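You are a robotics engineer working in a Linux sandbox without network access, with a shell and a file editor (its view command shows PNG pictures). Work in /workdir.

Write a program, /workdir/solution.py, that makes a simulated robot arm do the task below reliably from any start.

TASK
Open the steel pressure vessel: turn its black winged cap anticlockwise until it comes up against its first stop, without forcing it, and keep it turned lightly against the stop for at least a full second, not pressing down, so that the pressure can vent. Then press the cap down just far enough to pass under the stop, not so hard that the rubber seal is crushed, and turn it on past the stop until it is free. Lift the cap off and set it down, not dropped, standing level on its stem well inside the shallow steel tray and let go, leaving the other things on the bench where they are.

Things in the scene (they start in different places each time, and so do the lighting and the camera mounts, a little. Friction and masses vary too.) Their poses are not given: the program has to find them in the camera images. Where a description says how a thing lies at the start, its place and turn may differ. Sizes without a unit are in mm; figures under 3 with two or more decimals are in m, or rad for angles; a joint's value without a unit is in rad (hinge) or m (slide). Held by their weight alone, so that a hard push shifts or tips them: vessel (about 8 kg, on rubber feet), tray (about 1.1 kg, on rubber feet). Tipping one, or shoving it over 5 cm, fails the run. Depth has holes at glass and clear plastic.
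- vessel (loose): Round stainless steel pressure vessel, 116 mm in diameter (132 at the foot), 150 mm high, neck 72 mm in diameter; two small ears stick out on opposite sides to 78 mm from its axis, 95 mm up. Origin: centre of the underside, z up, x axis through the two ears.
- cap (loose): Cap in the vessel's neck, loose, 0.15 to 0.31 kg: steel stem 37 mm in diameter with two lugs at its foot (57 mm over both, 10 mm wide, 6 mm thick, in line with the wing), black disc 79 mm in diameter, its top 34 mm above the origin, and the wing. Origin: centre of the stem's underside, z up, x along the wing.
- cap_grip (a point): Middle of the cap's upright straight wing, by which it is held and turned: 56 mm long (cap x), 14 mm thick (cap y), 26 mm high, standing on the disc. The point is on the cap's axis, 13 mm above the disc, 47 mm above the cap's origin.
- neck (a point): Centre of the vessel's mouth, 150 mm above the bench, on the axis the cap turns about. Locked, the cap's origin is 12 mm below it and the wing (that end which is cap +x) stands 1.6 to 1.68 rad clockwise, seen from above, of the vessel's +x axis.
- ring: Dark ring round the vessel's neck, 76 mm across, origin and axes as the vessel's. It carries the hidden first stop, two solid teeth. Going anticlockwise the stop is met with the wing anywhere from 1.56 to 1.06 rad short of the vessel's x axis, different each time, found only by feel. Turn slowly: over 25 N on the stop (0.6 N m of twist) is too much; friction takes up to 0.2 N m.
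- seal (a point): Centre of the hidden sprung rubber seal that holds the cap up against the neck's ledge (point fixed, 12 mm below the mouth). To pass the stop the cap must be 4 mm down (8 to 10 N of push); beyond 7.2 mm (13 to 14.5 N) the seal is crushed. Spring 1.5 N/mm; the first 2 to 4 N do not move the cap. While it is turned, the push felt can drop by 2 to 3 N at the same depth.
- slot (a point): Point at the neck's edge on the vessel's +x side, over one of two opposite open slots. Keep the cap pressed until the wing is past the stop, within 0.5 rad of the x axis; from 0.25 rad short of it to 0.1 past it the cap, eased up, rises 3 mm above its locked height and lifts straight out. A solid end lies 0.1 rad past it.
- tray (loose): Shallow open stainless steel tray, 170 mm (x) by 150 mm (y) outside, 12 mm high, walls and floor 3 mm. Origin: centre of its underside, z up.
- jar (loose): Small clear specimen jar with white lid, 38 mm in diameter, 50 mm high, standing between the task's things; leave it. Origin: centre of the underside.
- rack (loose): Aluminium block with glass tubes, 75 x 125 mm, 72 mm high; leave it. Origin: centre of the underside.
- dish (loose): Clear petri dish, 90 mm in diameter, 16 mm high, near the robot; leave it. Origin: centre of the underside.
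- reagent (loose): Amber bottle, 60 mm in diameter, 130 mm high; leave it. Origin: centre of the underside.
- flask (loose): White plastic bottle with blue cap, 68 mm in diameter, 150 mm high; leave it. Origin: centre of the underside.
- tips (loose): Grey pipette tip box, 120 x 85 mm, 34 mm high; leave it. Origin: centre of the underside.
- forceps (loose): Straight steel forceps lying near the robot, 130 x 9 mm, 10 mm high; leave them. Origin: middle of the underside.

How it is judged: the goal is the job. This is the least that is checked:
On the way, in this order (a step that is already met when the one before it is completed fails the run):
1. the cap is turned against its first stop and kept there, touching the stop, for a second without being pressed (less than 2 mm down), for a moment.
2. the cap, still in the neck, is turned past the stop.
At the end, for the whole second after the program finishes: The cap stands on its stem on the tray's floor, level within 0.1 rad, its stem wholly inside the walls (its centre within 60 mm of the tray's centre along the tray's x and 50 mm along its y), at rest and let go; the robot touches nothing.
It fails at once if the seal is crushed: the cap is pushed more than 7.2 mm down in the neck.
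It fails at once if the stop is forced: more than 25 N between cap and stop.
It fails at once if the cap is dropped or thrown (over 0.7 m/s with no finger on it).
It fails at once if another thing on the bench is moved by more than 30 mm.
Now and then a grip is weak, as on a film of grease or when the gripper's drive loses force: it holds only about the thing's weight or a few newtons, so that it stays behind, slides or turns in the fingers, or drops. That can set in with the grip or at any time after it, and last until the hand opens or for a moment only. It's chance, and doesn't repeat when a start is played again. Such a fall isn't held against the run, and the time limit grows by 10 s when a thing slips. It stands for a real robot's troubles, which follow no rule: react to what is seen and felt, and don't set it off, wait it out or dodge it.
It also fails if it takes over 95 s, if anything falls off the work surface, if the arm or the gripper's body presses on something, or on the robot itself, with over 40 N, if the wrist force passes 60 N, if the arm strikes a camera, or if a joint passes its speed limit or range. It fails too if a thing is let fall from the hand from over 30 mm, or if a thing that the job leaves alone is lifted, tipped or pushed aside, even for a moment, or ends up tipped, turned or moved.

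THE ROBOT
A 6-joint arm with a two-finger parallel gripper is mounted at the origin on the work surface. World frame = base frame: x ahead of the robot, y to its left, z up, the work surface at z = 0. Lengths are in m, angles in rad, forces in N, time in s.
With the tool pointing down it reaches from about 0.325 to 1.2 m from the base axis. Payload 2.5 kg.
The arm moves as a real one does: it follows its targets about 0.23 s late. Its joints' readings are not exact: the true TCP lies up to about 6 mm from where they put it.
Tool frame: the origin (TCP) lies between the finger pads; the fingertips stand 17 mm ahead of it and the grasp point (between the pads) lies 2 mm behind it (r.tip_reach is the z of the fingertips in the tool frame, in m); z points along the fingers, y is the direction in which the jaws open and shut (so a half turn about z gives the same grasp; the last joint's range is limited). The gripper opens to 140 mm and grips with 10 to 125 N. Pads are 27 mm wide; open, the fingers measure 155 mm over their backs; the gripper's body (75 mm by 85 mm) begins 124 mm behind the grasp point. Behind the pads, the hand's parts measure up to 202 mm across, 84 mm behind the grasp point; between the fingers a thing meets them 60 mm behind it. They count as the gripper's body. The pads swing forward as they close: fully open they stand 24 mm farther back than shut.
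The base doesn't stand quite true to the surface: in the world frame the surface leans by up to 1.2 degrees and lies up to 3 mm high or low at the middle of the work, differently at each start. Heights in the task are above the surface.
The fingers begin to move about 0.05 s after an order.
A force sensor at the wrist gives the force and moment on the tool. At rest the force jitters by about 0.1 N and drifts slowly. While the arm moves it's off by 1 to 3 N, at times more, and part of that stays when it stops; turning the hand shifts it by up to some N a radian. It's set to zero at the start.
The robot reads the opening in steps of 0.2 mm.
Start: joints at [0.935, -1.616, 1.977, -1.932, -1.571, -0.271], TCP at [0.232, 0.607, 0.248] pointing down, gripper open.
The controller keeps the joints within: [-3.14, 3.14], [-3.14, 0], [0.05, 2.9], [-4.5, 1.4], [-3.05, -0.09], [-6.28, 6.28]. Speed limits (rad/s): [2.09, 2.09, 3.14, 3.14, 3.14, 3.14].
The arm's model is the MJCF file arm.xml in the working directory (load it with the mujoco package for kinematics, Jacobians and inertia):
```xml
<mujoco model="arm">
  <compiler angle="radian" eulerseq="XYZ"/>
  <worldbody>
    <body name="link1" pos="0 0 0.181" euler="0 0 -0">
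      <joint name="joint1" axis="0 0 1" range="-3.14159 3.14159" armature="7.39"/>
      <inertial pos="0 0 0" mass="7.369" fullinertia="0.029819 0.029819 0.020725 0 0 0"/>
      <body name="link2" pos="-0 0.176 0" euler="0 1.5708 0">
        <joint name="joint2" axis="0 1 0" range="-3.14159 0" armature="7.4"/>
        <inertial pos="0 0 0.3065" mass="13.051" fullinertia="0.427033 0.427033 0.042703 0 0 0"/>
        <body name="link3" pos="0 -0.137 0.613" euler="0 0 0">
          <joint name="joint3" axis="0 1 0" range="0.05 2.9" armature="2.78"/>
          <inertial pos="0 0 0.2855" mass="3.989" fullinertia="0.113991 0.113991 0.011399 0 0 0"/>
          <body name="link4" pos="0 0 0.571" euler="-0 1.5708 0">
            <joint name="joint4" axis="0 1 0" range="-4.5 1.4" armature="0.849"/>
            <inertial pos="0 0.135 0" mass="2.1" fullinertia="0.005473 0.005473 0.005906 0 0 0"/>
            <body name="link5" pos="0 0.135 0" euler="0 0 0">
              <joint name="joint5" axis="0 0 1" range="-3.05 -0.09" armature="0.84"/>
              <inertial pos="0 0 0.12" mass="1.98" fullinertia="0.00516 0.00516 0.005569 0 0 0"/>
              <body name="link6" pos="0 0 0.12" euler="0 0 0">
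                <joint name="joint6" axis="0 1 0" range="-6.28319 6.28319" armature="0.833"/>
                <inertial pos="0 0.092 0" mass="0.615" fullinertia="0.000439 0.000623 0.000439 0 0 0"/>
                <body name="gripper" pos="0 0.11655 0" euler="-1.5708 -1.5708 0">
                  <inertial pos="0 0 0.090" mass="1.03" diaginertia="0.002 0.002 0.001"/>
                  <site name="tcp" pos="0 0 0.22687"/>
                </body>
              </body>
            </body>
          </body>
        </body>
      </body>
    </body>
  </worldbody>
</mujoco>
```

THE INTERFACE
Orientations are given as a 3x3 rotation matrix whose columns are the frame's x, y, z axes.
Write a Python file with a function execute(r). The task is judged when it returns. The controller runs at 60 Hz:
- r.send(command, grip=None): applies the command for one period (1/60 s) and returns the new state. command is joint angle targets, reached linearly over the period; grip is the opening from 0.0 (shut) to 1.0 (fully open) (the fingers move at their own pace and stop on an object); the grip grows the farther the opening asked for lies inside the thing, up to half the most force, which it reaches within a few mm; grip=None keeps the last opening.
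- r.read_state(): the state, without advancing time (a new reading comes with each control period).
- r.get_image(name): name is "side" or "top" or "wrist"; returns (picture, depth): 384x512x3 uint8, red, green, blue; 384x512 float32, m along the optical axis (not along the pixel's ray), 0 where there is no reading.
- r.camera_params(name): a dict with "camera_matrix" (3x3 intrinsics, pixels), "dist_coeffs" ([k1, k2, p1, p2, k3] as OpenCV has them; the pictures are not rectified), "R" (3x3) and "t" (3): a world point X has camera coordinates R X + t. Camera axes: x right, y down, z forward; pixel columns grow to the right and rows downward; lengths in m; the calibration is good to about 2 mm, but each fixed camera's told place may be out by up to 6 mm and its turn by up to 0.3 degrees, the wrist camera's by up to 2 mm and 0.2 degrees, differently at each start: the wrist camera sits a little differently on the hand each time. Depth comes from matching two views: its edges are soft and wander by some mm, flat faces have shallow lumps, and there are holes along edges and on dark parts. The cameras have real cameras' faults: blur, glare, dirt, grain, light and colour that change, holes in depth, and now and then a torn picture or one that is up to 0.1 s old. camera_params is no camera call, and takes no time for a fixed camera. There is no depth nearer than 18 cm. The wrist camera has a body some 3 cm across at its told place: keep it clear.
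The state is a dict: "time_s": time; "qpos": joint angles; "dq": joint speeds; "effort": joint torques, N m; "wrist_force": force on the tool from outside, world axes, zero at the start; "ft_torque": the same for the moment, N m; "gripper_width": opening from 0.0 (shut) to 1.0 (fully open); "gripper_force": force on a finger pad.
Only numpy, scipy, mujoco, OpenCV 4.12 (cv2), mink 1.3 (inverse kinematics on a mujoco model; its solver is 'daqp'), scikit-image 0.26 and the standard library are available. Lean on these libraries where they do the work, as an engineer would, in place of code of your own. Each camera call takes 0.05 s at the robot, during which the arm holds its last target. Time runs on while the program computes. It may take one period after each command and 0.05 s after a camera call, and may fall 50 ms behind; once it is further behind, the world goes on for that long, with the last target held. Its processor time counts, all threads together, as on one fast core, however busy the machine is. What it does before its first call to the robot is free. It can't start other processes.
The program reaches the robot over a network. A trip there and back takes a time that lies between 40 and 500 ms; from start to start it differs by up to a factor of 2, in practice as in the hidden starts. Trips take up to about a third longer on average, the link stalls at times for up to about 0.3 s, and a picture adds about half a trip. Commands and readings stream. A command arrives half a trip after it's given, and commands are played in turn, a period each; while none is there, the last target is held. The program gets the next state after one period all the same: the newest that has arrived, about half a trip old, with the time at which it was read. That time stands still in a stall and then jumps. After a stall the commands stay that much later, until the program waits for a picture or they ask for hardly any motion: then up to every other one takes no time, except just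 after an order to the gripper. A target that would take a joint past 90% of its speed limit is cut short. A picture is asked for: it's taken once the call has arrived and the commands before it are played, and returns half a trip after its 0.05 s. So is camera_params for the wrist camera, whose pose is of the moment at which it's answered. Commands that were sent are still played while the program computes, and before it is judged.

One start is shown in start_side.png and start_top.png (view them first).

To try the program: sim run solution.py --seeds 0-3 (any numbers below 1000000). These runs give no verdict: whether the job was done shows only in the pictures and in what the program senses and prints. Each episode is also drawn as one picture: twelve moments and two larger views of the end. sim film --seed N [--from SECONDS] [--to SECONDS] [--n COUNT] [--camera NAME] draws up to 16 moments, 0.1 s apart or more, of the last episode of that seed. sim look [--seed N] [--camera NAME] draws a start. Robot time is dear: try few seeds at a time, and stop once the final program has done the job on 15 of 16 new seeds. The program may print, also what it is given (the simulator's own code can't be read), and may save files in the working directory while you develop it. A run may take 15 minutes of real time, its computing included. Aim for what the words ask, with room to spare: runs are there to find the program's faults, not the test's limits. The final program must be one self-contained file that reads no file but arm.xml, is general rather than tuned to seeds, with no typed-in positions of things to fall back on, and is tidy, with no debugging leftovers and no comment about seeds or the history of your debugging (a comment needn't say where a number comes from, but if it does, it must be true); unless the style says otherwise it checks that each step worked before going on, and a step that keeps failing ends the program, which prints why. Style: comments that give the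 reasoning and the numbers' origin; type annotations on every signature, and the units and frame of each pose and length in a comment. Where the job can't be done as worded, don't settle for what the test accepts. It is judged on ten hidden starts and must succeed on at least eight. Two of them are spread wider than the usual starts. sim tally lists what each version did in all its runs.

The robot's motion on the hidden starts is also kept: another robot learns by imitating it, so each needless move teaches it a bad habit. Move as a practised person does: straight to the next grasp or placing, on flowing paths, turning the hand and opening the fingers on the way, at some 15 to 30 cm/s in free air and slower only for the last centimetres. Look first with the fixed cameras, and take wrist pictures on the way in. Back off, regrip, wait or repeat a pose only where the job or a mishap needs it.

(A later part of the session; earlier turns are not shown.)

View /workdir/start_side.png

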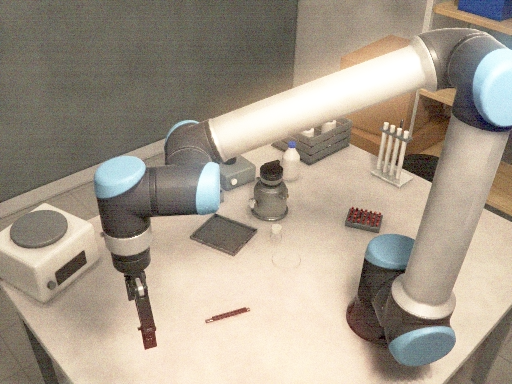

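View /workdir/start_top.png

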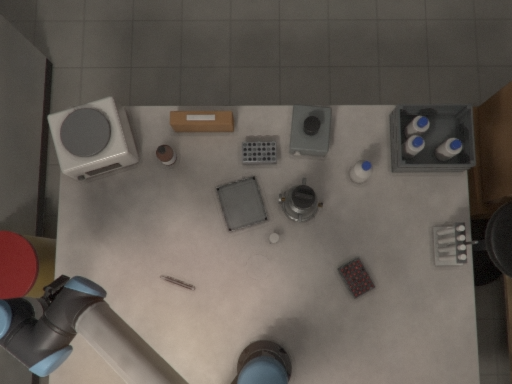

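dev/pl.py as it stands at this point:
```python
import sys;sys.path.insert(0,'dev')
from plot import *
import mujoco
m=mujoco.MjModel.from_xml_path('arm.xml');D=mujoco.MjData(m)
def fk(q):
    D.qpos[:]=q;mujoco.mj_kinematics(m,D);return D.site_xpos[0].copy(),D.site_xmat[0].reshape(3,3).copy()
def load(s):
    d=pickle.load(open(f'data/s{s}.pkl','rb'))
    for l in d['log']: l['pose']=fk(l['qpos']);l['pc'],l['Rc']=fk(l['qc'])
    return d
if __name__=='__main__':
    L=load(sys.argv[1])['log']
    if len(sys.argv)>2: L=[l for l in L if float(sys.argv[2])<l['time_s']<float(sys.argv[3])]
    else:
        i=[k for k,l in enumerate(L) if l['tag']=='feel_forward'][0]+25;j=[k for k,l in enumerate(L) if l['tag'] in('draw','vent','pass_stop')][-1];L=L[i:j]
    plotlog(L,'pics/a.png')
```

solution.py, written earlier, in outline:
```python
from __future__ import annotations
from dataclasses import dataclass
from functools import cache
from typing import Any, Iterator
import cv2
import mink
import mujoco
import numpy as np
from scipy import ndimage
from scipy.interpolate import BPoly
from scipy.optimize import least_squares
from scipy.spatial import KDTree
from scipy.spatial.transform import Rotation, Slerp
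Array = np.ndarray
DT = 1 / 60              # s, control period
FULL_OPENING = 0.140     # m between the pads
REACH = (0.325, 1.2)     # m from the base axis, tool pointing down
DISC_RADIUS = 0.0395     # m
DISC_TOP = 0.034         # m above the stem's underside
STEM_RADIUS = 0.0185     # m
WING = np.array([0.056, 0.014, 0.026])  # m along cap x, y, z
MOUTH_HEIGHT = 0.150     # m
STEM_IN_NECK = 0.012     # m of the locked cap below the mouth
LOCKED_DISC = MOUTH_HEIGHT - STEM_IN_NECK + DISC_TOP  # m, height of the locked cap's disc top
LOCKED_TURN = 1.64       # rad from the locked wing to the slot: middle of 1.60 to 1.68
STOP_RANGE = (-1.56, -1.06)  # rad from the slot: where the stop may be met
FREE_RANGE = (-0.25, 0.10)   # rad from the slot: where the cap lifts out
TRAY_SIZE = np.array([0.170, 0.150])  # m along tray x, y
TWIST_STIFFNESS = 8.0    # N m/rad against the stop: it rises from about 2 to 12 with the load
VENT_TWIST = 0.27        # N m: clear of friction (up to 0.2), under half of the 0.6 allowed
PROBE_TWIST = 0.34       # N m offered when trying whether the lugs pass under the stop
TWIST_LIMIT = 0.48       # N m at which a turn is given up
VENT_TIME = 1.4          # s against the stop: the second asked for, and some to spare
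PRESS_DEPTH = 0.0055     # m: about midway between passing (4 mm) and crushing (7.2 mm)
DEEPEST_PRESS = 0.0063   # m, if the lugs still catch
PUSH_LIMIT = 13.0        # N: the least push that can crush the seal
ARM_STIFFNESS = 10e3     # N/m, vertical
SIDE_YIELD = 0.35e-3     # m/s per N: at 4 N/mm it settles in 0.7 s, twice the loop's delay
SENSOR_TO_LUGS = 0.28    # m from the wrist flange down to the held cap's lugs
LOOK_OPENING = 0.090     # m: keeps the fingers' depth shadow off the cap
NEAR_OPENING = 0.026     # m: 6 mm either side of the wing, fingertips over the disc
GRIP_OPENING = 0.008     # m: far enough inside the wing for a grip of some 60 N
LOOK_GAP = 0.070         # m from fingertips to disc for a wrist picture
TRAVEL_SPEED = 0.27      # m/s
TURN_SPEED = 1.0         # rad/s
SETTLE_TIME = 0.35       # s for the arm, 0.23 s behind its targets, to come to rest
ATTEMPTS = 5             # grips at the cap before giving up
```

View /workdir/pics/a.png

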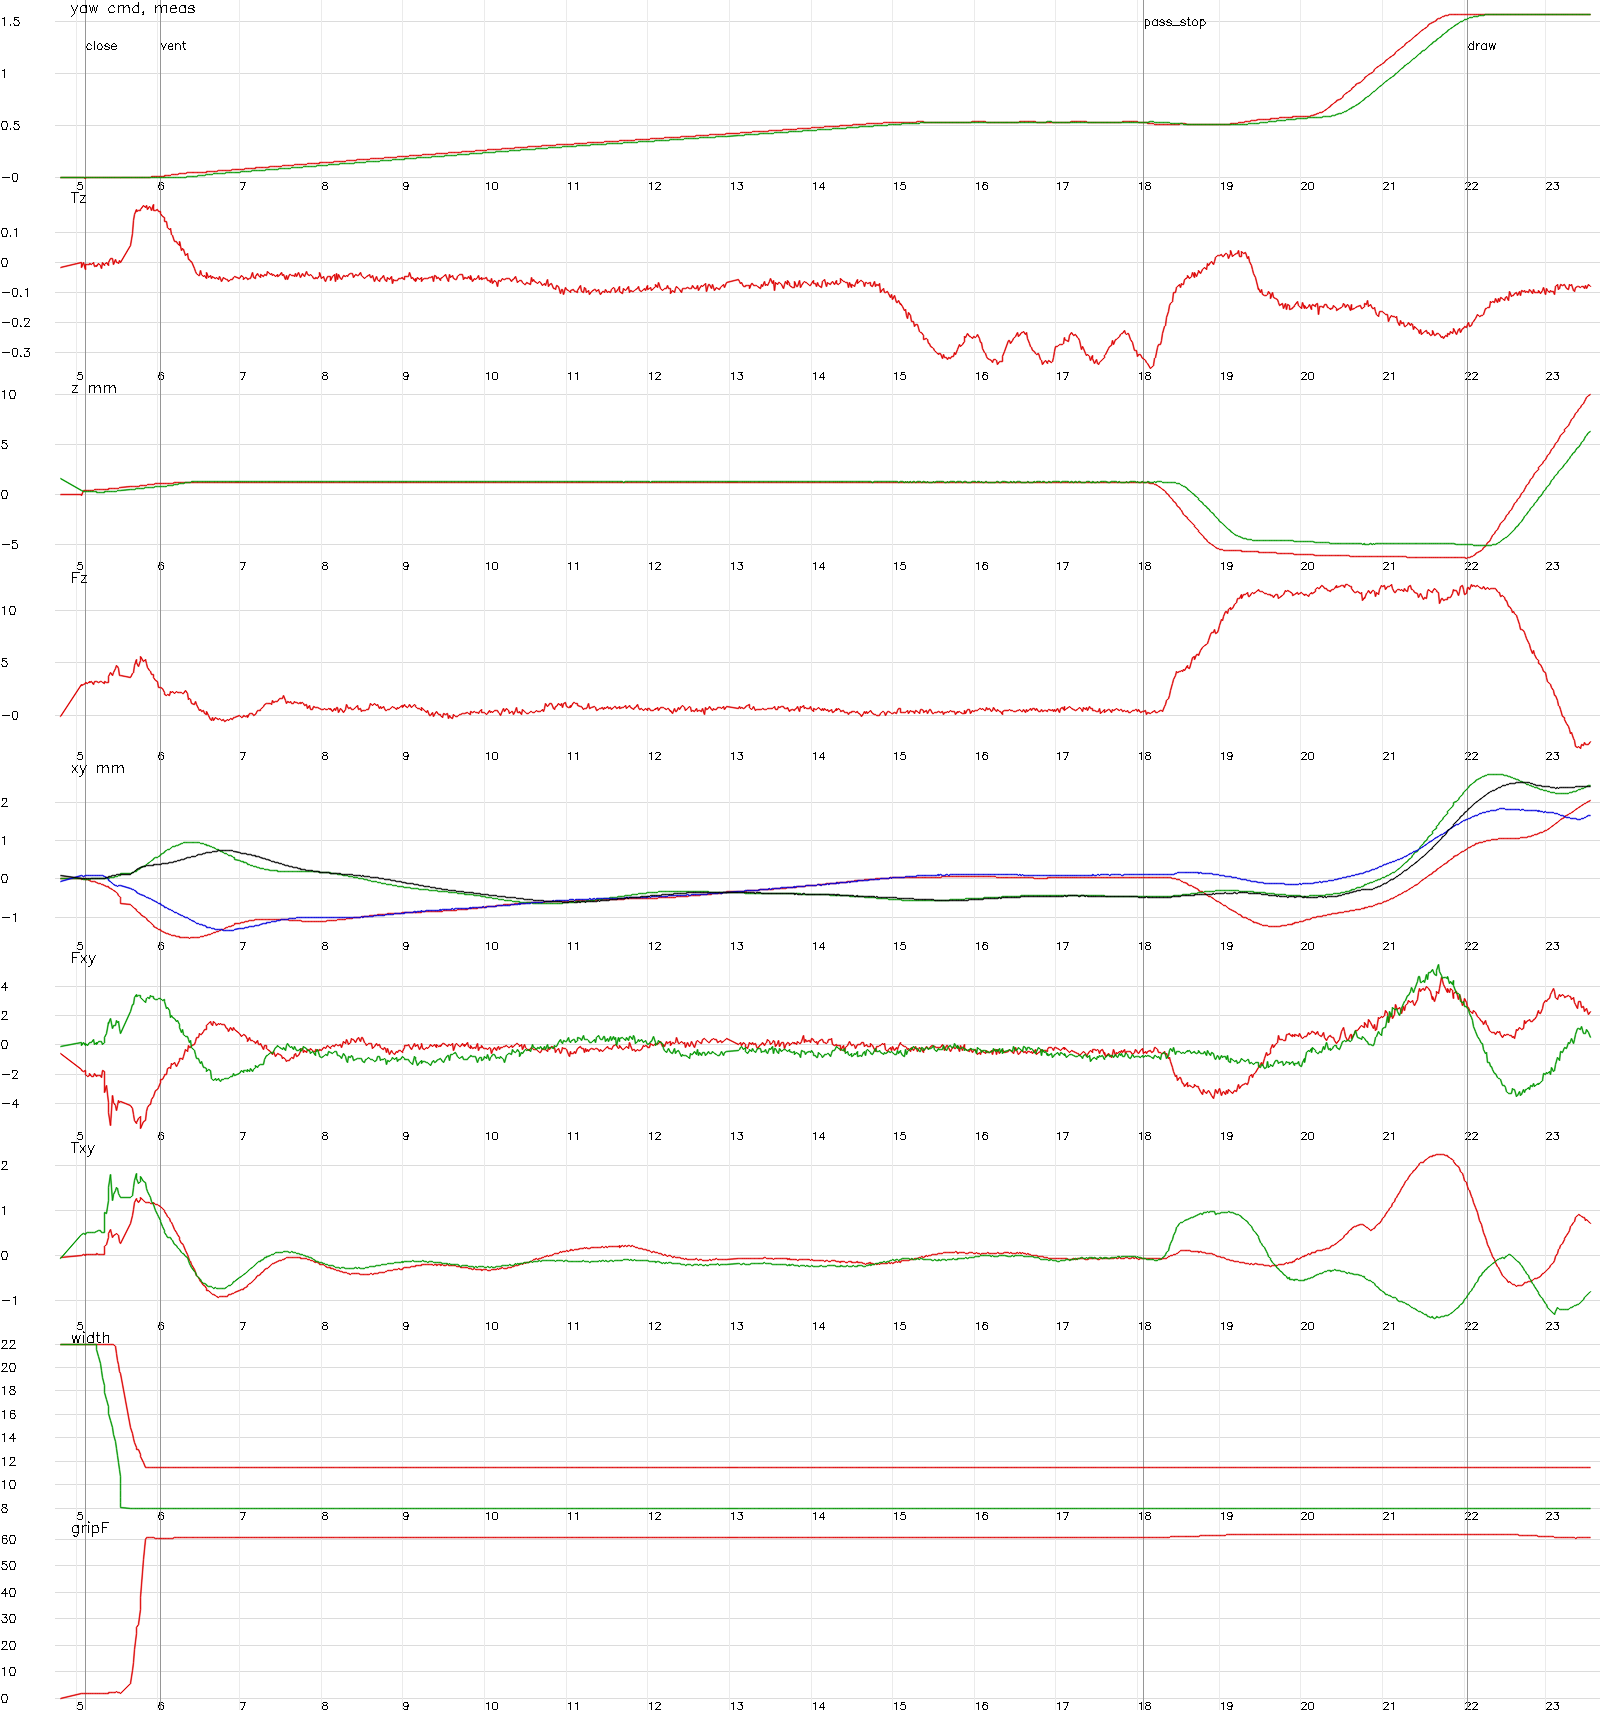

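```bash
cd /workdir; python dev/pl.py 13 3 27; cat > dev/t5.py <<'E'
import sys;sys.path[:0]=['dev','.']
from pl import *
import solution as S
Rm=np.array([[-3e-4,-.9748,-.2230],[1,-3e-4,-1e-4],[1e-4,-.2230,.9748]]);tm=np.array([0.07411,0.016615,-0.205606])
for s in (10,11,12,13):
    d=load(s);L=d['log'];print('seed',s)
    for n,im,p,i in d['pics']:
        if n!='wrist':continue
        v=S.View(*im,p);R=p['R'].T@Rm.T;pos=-p['R'].T@p['t']-R@tm
        try: sl=S.slide_in_hand(v,S.Pose(pos,R),.017)
        except Exception: sl=0
        print(L[i-1]['tag'],L[i-1]['time_s'],'cam-cmd',((pos-L[i-1]['pc'])*1e3).round(2),'slide',round(sl*1e3,2),'plane',v.plane.round(4),'hand h',round(1e3*(pos[2]-v.bench_z(pos)),2),'bz',round(1e3*v.bench_z(pos),2),L[i-1]['wrist_force'].round(1),L[i-1]['ft_torque'].round(2))
E
python dev/t5.py
```

View /workdir/pics/a.png

```text
seed 10
hold 3.3333 cam-cmd [-0.3   0.59 -0.01] slide 35.35 plane [-0.0075  0.013   0.0058] hand h 250.43 bz 4.13 [ 0.   0.2 -0.1] [-0.11 -0.1  -0.01]
draw 23.5583 cam-cmd [-0.17  0.03 -1.05] slide 3.09 plane [-0.0055  0.0113  0.0066] hand h 199.04 bz 5.56 [ 2.2  0.8 -2.6] [ 0.71 -0.75 -0.08]
hold 26.6917 cam-cmd [-0.13  0.14  0.08] slide 3.16 plane [-0.0029  0.002   0.0022] hand h 86.3 bz 0.16 [ 0.5 -1.2 -2.2] [-0.06 -0.05 -0.03]
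hold 29.5417 cam-cmd [ 0.01  0.   -0.19] slide 0.0 plane [-0.0018  0.0024  0.0037] hand h 126.02 bz 2.08 [ 0. -1. -0.] [-0.01 -0.01 -0.04]
hold 29.5417 cam-cmd [-0.    0.01 -0.02] slide 0.0 plane [-0.0015  0.0021  0.0027] hand h 126.9 bz 1.37 [ 0. -1. -0.] [-0.01 -0.01 -0.04]
seed 11
hold 2.8167 cam-cmd [-0.13  0.23 -0.01] slide 37.58 plane [ 0.0155 -0.0018 -0.0105] hand h 253.85 bz -3.79 [ 0.4 -0.4  0.4] [-0.02 -0.02  0.  ]
draw 17.3167 cam-cmd [-0.13 -0.02 -1.11] slide 2.61 plane [ 0.0163  0.0025 -0.0106] hand h 198.24 bz -2.01 [ 1.7  2.3 -2.5] [ 0.81 -0.49 -0.  ]
hold 20.9333 cam-cmd [-0.12  0.21  0.66] slide 2.65 plane [ 0.0208 -0.0104 -0.0141] hand h 93.96 bz -1.96 [ 0.4  0.5 -1.8] [-0.03  0.02 -0.02]
hold 23.5667 cam-cmd [ 0.03 -0.02 -0.25] slide 0.0 plane [ 0.021  -0.0105 -0.0114] hand h 125.5 bz 0.82 [0.9 0.4 0.3] [-0.    0.03 -0.01]
hold 23.5667 cam-cmd [-0.    0.01 -0.04] slide 0.0 plane [ 0.0211 -0.0107 -0.0121] hand h 126.27 bz 0.26 [0.9 0.4 0.3] [-0.    0.03 -0.01]
seed 12
hold 4.35 cam-cmd [-0.17  0.95  0.04] slide 0.0 plane [ 0.021  -0.0118 -0.0068] hand h 252.0 bz 4.21 [-0.2  0.3 -0.6] [-0.12 -0.02  0.01]
draw 16.75 cam-cmd [-0.12  0.15 -1.35] slide 1.19 plane [ 0.023  -0.0131 -0.0062] hand h 196.28 bz 6.15 [ 0.2 -0.1 -2.5] [-0.01  0.04  0.02]
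hold 19.6833 cam-cmd [-0.22  0.01  0.01] slide 1.17 plane [ 0.0215 -0.0071 -0.0073] hand h 90.05 bz 1.39 [ 0.5 -0.1 -2.3] [0.03 0.03 0.01]
hold 22.4667 cam-cmd [ 0.03  0.02 -0.19] slide 0.0 plane [ 0.0219 -0.0078 -0.0061] hand h 124.54 bz 2.66 [ 0.2 -0.2  0.1] [0.03 0.04 0.03]
hold 22.4667 cam-cmd [-0.    0.02 -0.03] slide 0.0 plane [ 0.0221 -0.0077 -0.0067] hand h 125.15 bz 2.21 [ 0.2 -0.2  0.1] [0.03 0.04 0.03]
seed 13
hold 4.425 cam-cmd [-0.05  0.2  -0.01] slide 0.0 plane [0.0003 0.0051 0.0048] hand h 259.28 bz 4.09 [ 0.7 -0.4  0.4] [-0.07 -0.05  0.01]
draw 19.35 cam-cmd [-0.15  0.12 -0.91] slide 0.43 plane [-0.0015  0.0089  0.008 ] hand h 195.16 bz 5.73 [ 1.8 -0.9 -2.2] [-0.03 -0.02 -0.03]
hold 22.2 cam-cmd [-0.25  0.01  0.72] slide 0.53 plane [-0.0025  0.0117  0.0012] hand h 100.62 bz 1.46 [ 2.1 -1.5 -3.1] [-0.   -0.03 -0.02]
hold 25.25 cam-cmd [ 0.02  0.01 -0.2 ] slide 0.0 plane [-0.0021  0.011   0.0055] hand h 124.1 bz 5.82 [ 1.7 -1.4  0.1] [-0.03 -0.03 -0.03]
hold 25.25 cam-cmd [-0.    0.01 -0.03] slide 0.0 plane [-0.0017  0.0109  0.0048] hand h 124.74 bz 5.36 [ 1.7 -1.4  0.1] [-0.03 -0.03 -0.03]
```

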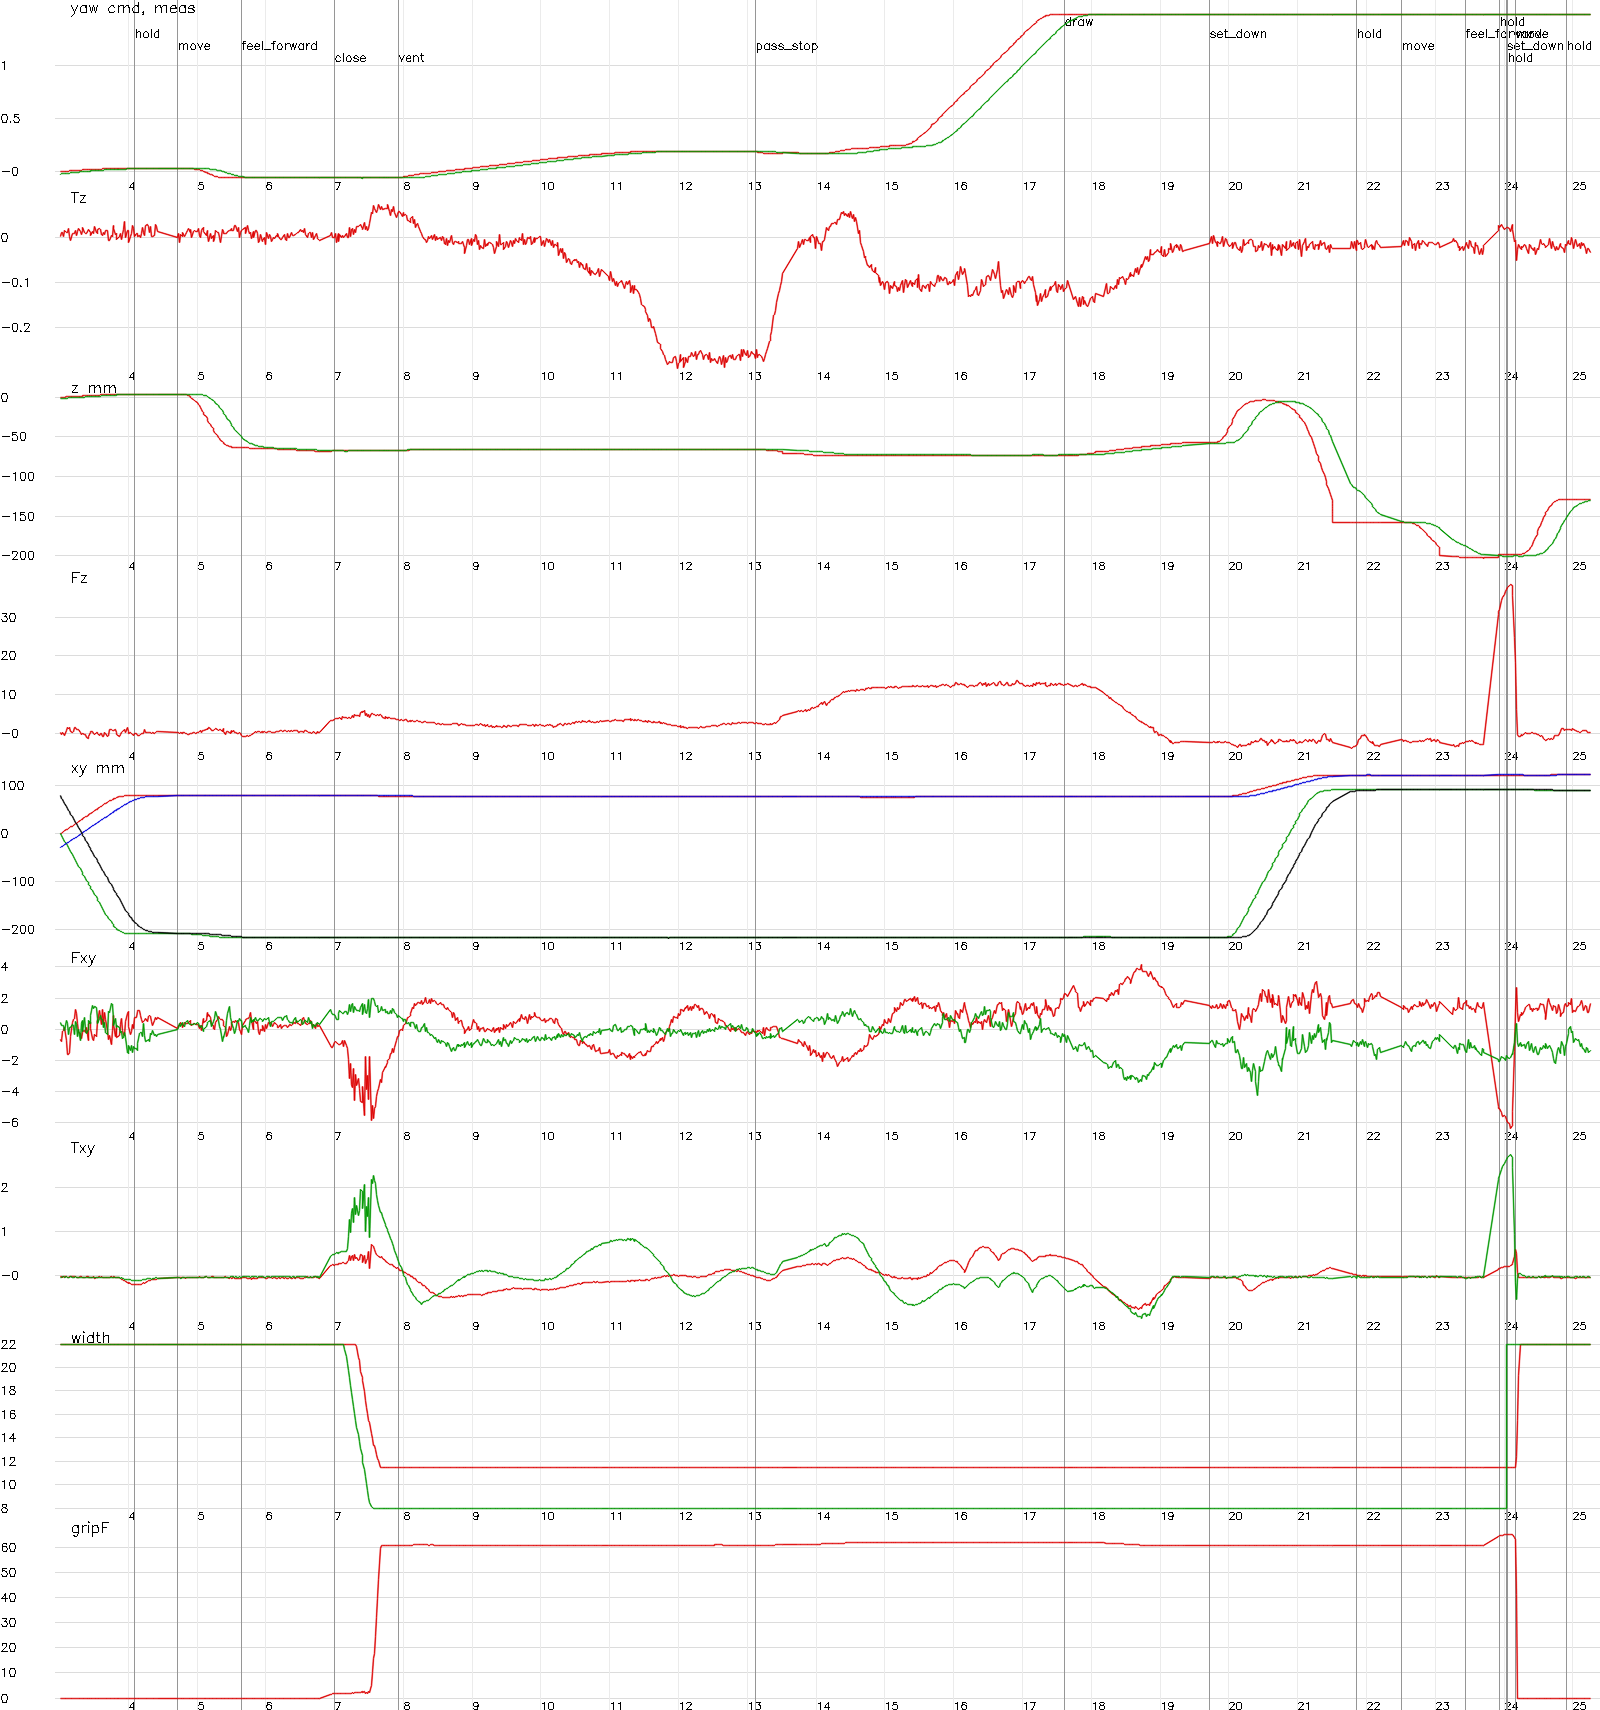

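```bash
cd /workdir; cat > dev/t6.py <<'E'
import sys;sys.path[:0]=['dev','.']
from pl import *
from scipy.ndimage import uniform_filter1d as uf
for s in sys.argv[1:]:
    L=[l for l in load(s)['log'] if l['tag']=='vent']
    y=np.unwrap([np.arctan2(l['pose'][1][1,0],l['pose'][1][0,0]) for l in L]);T=-uf(np.array([l['ft_torque'][2] for l in L]),5)
    k=T.argmax();print(s,np.interp(y[k]-np.arange(.06,-.001,-.005),np.maximum.accumulate(y[:k+1]),T[:k+1]).round(2))
E
python dev/t6.py 10 11 12 13
```

```bash
cd /workdir; grep drawn dev/last.txt; cp $(grep drawn dev/last.txt | tail -1 | awk '{print $NF}') pics/b.png
```

View /workdir/pics/b.png

```text
10 [0.06 0.07 0.07 0.07 0.07 0.08 0.1  0.12 0.14 0.18 0.22 0.28 0.33]
11 [0.04 0.04 0.04 0.04 0.05 0.06 0.08 0.09 0.12 0.16 0.2  0.25 0.31]
12 [0.04 0.05 0.06 0.06 0.07 0.08 0.09 0.11 0.13 0.16 0.2  0.24 0.29]
13 [0.06 0.07 0.08 0.08 0.08 0.1  0.1  0.1  0.12 0.14 0.18 0.22 0.28]
```

```text
seed 10 drawn, picture: /workdir/pics/film_15_10.png
seed 11 drawn, picture: /workdir/pics/film_15_11.png
seed 12 drawn, picture: /workdir/pics/film_15_12.png
seed 13 drawn, picture: /workdir/pics/film_15_13.png
```

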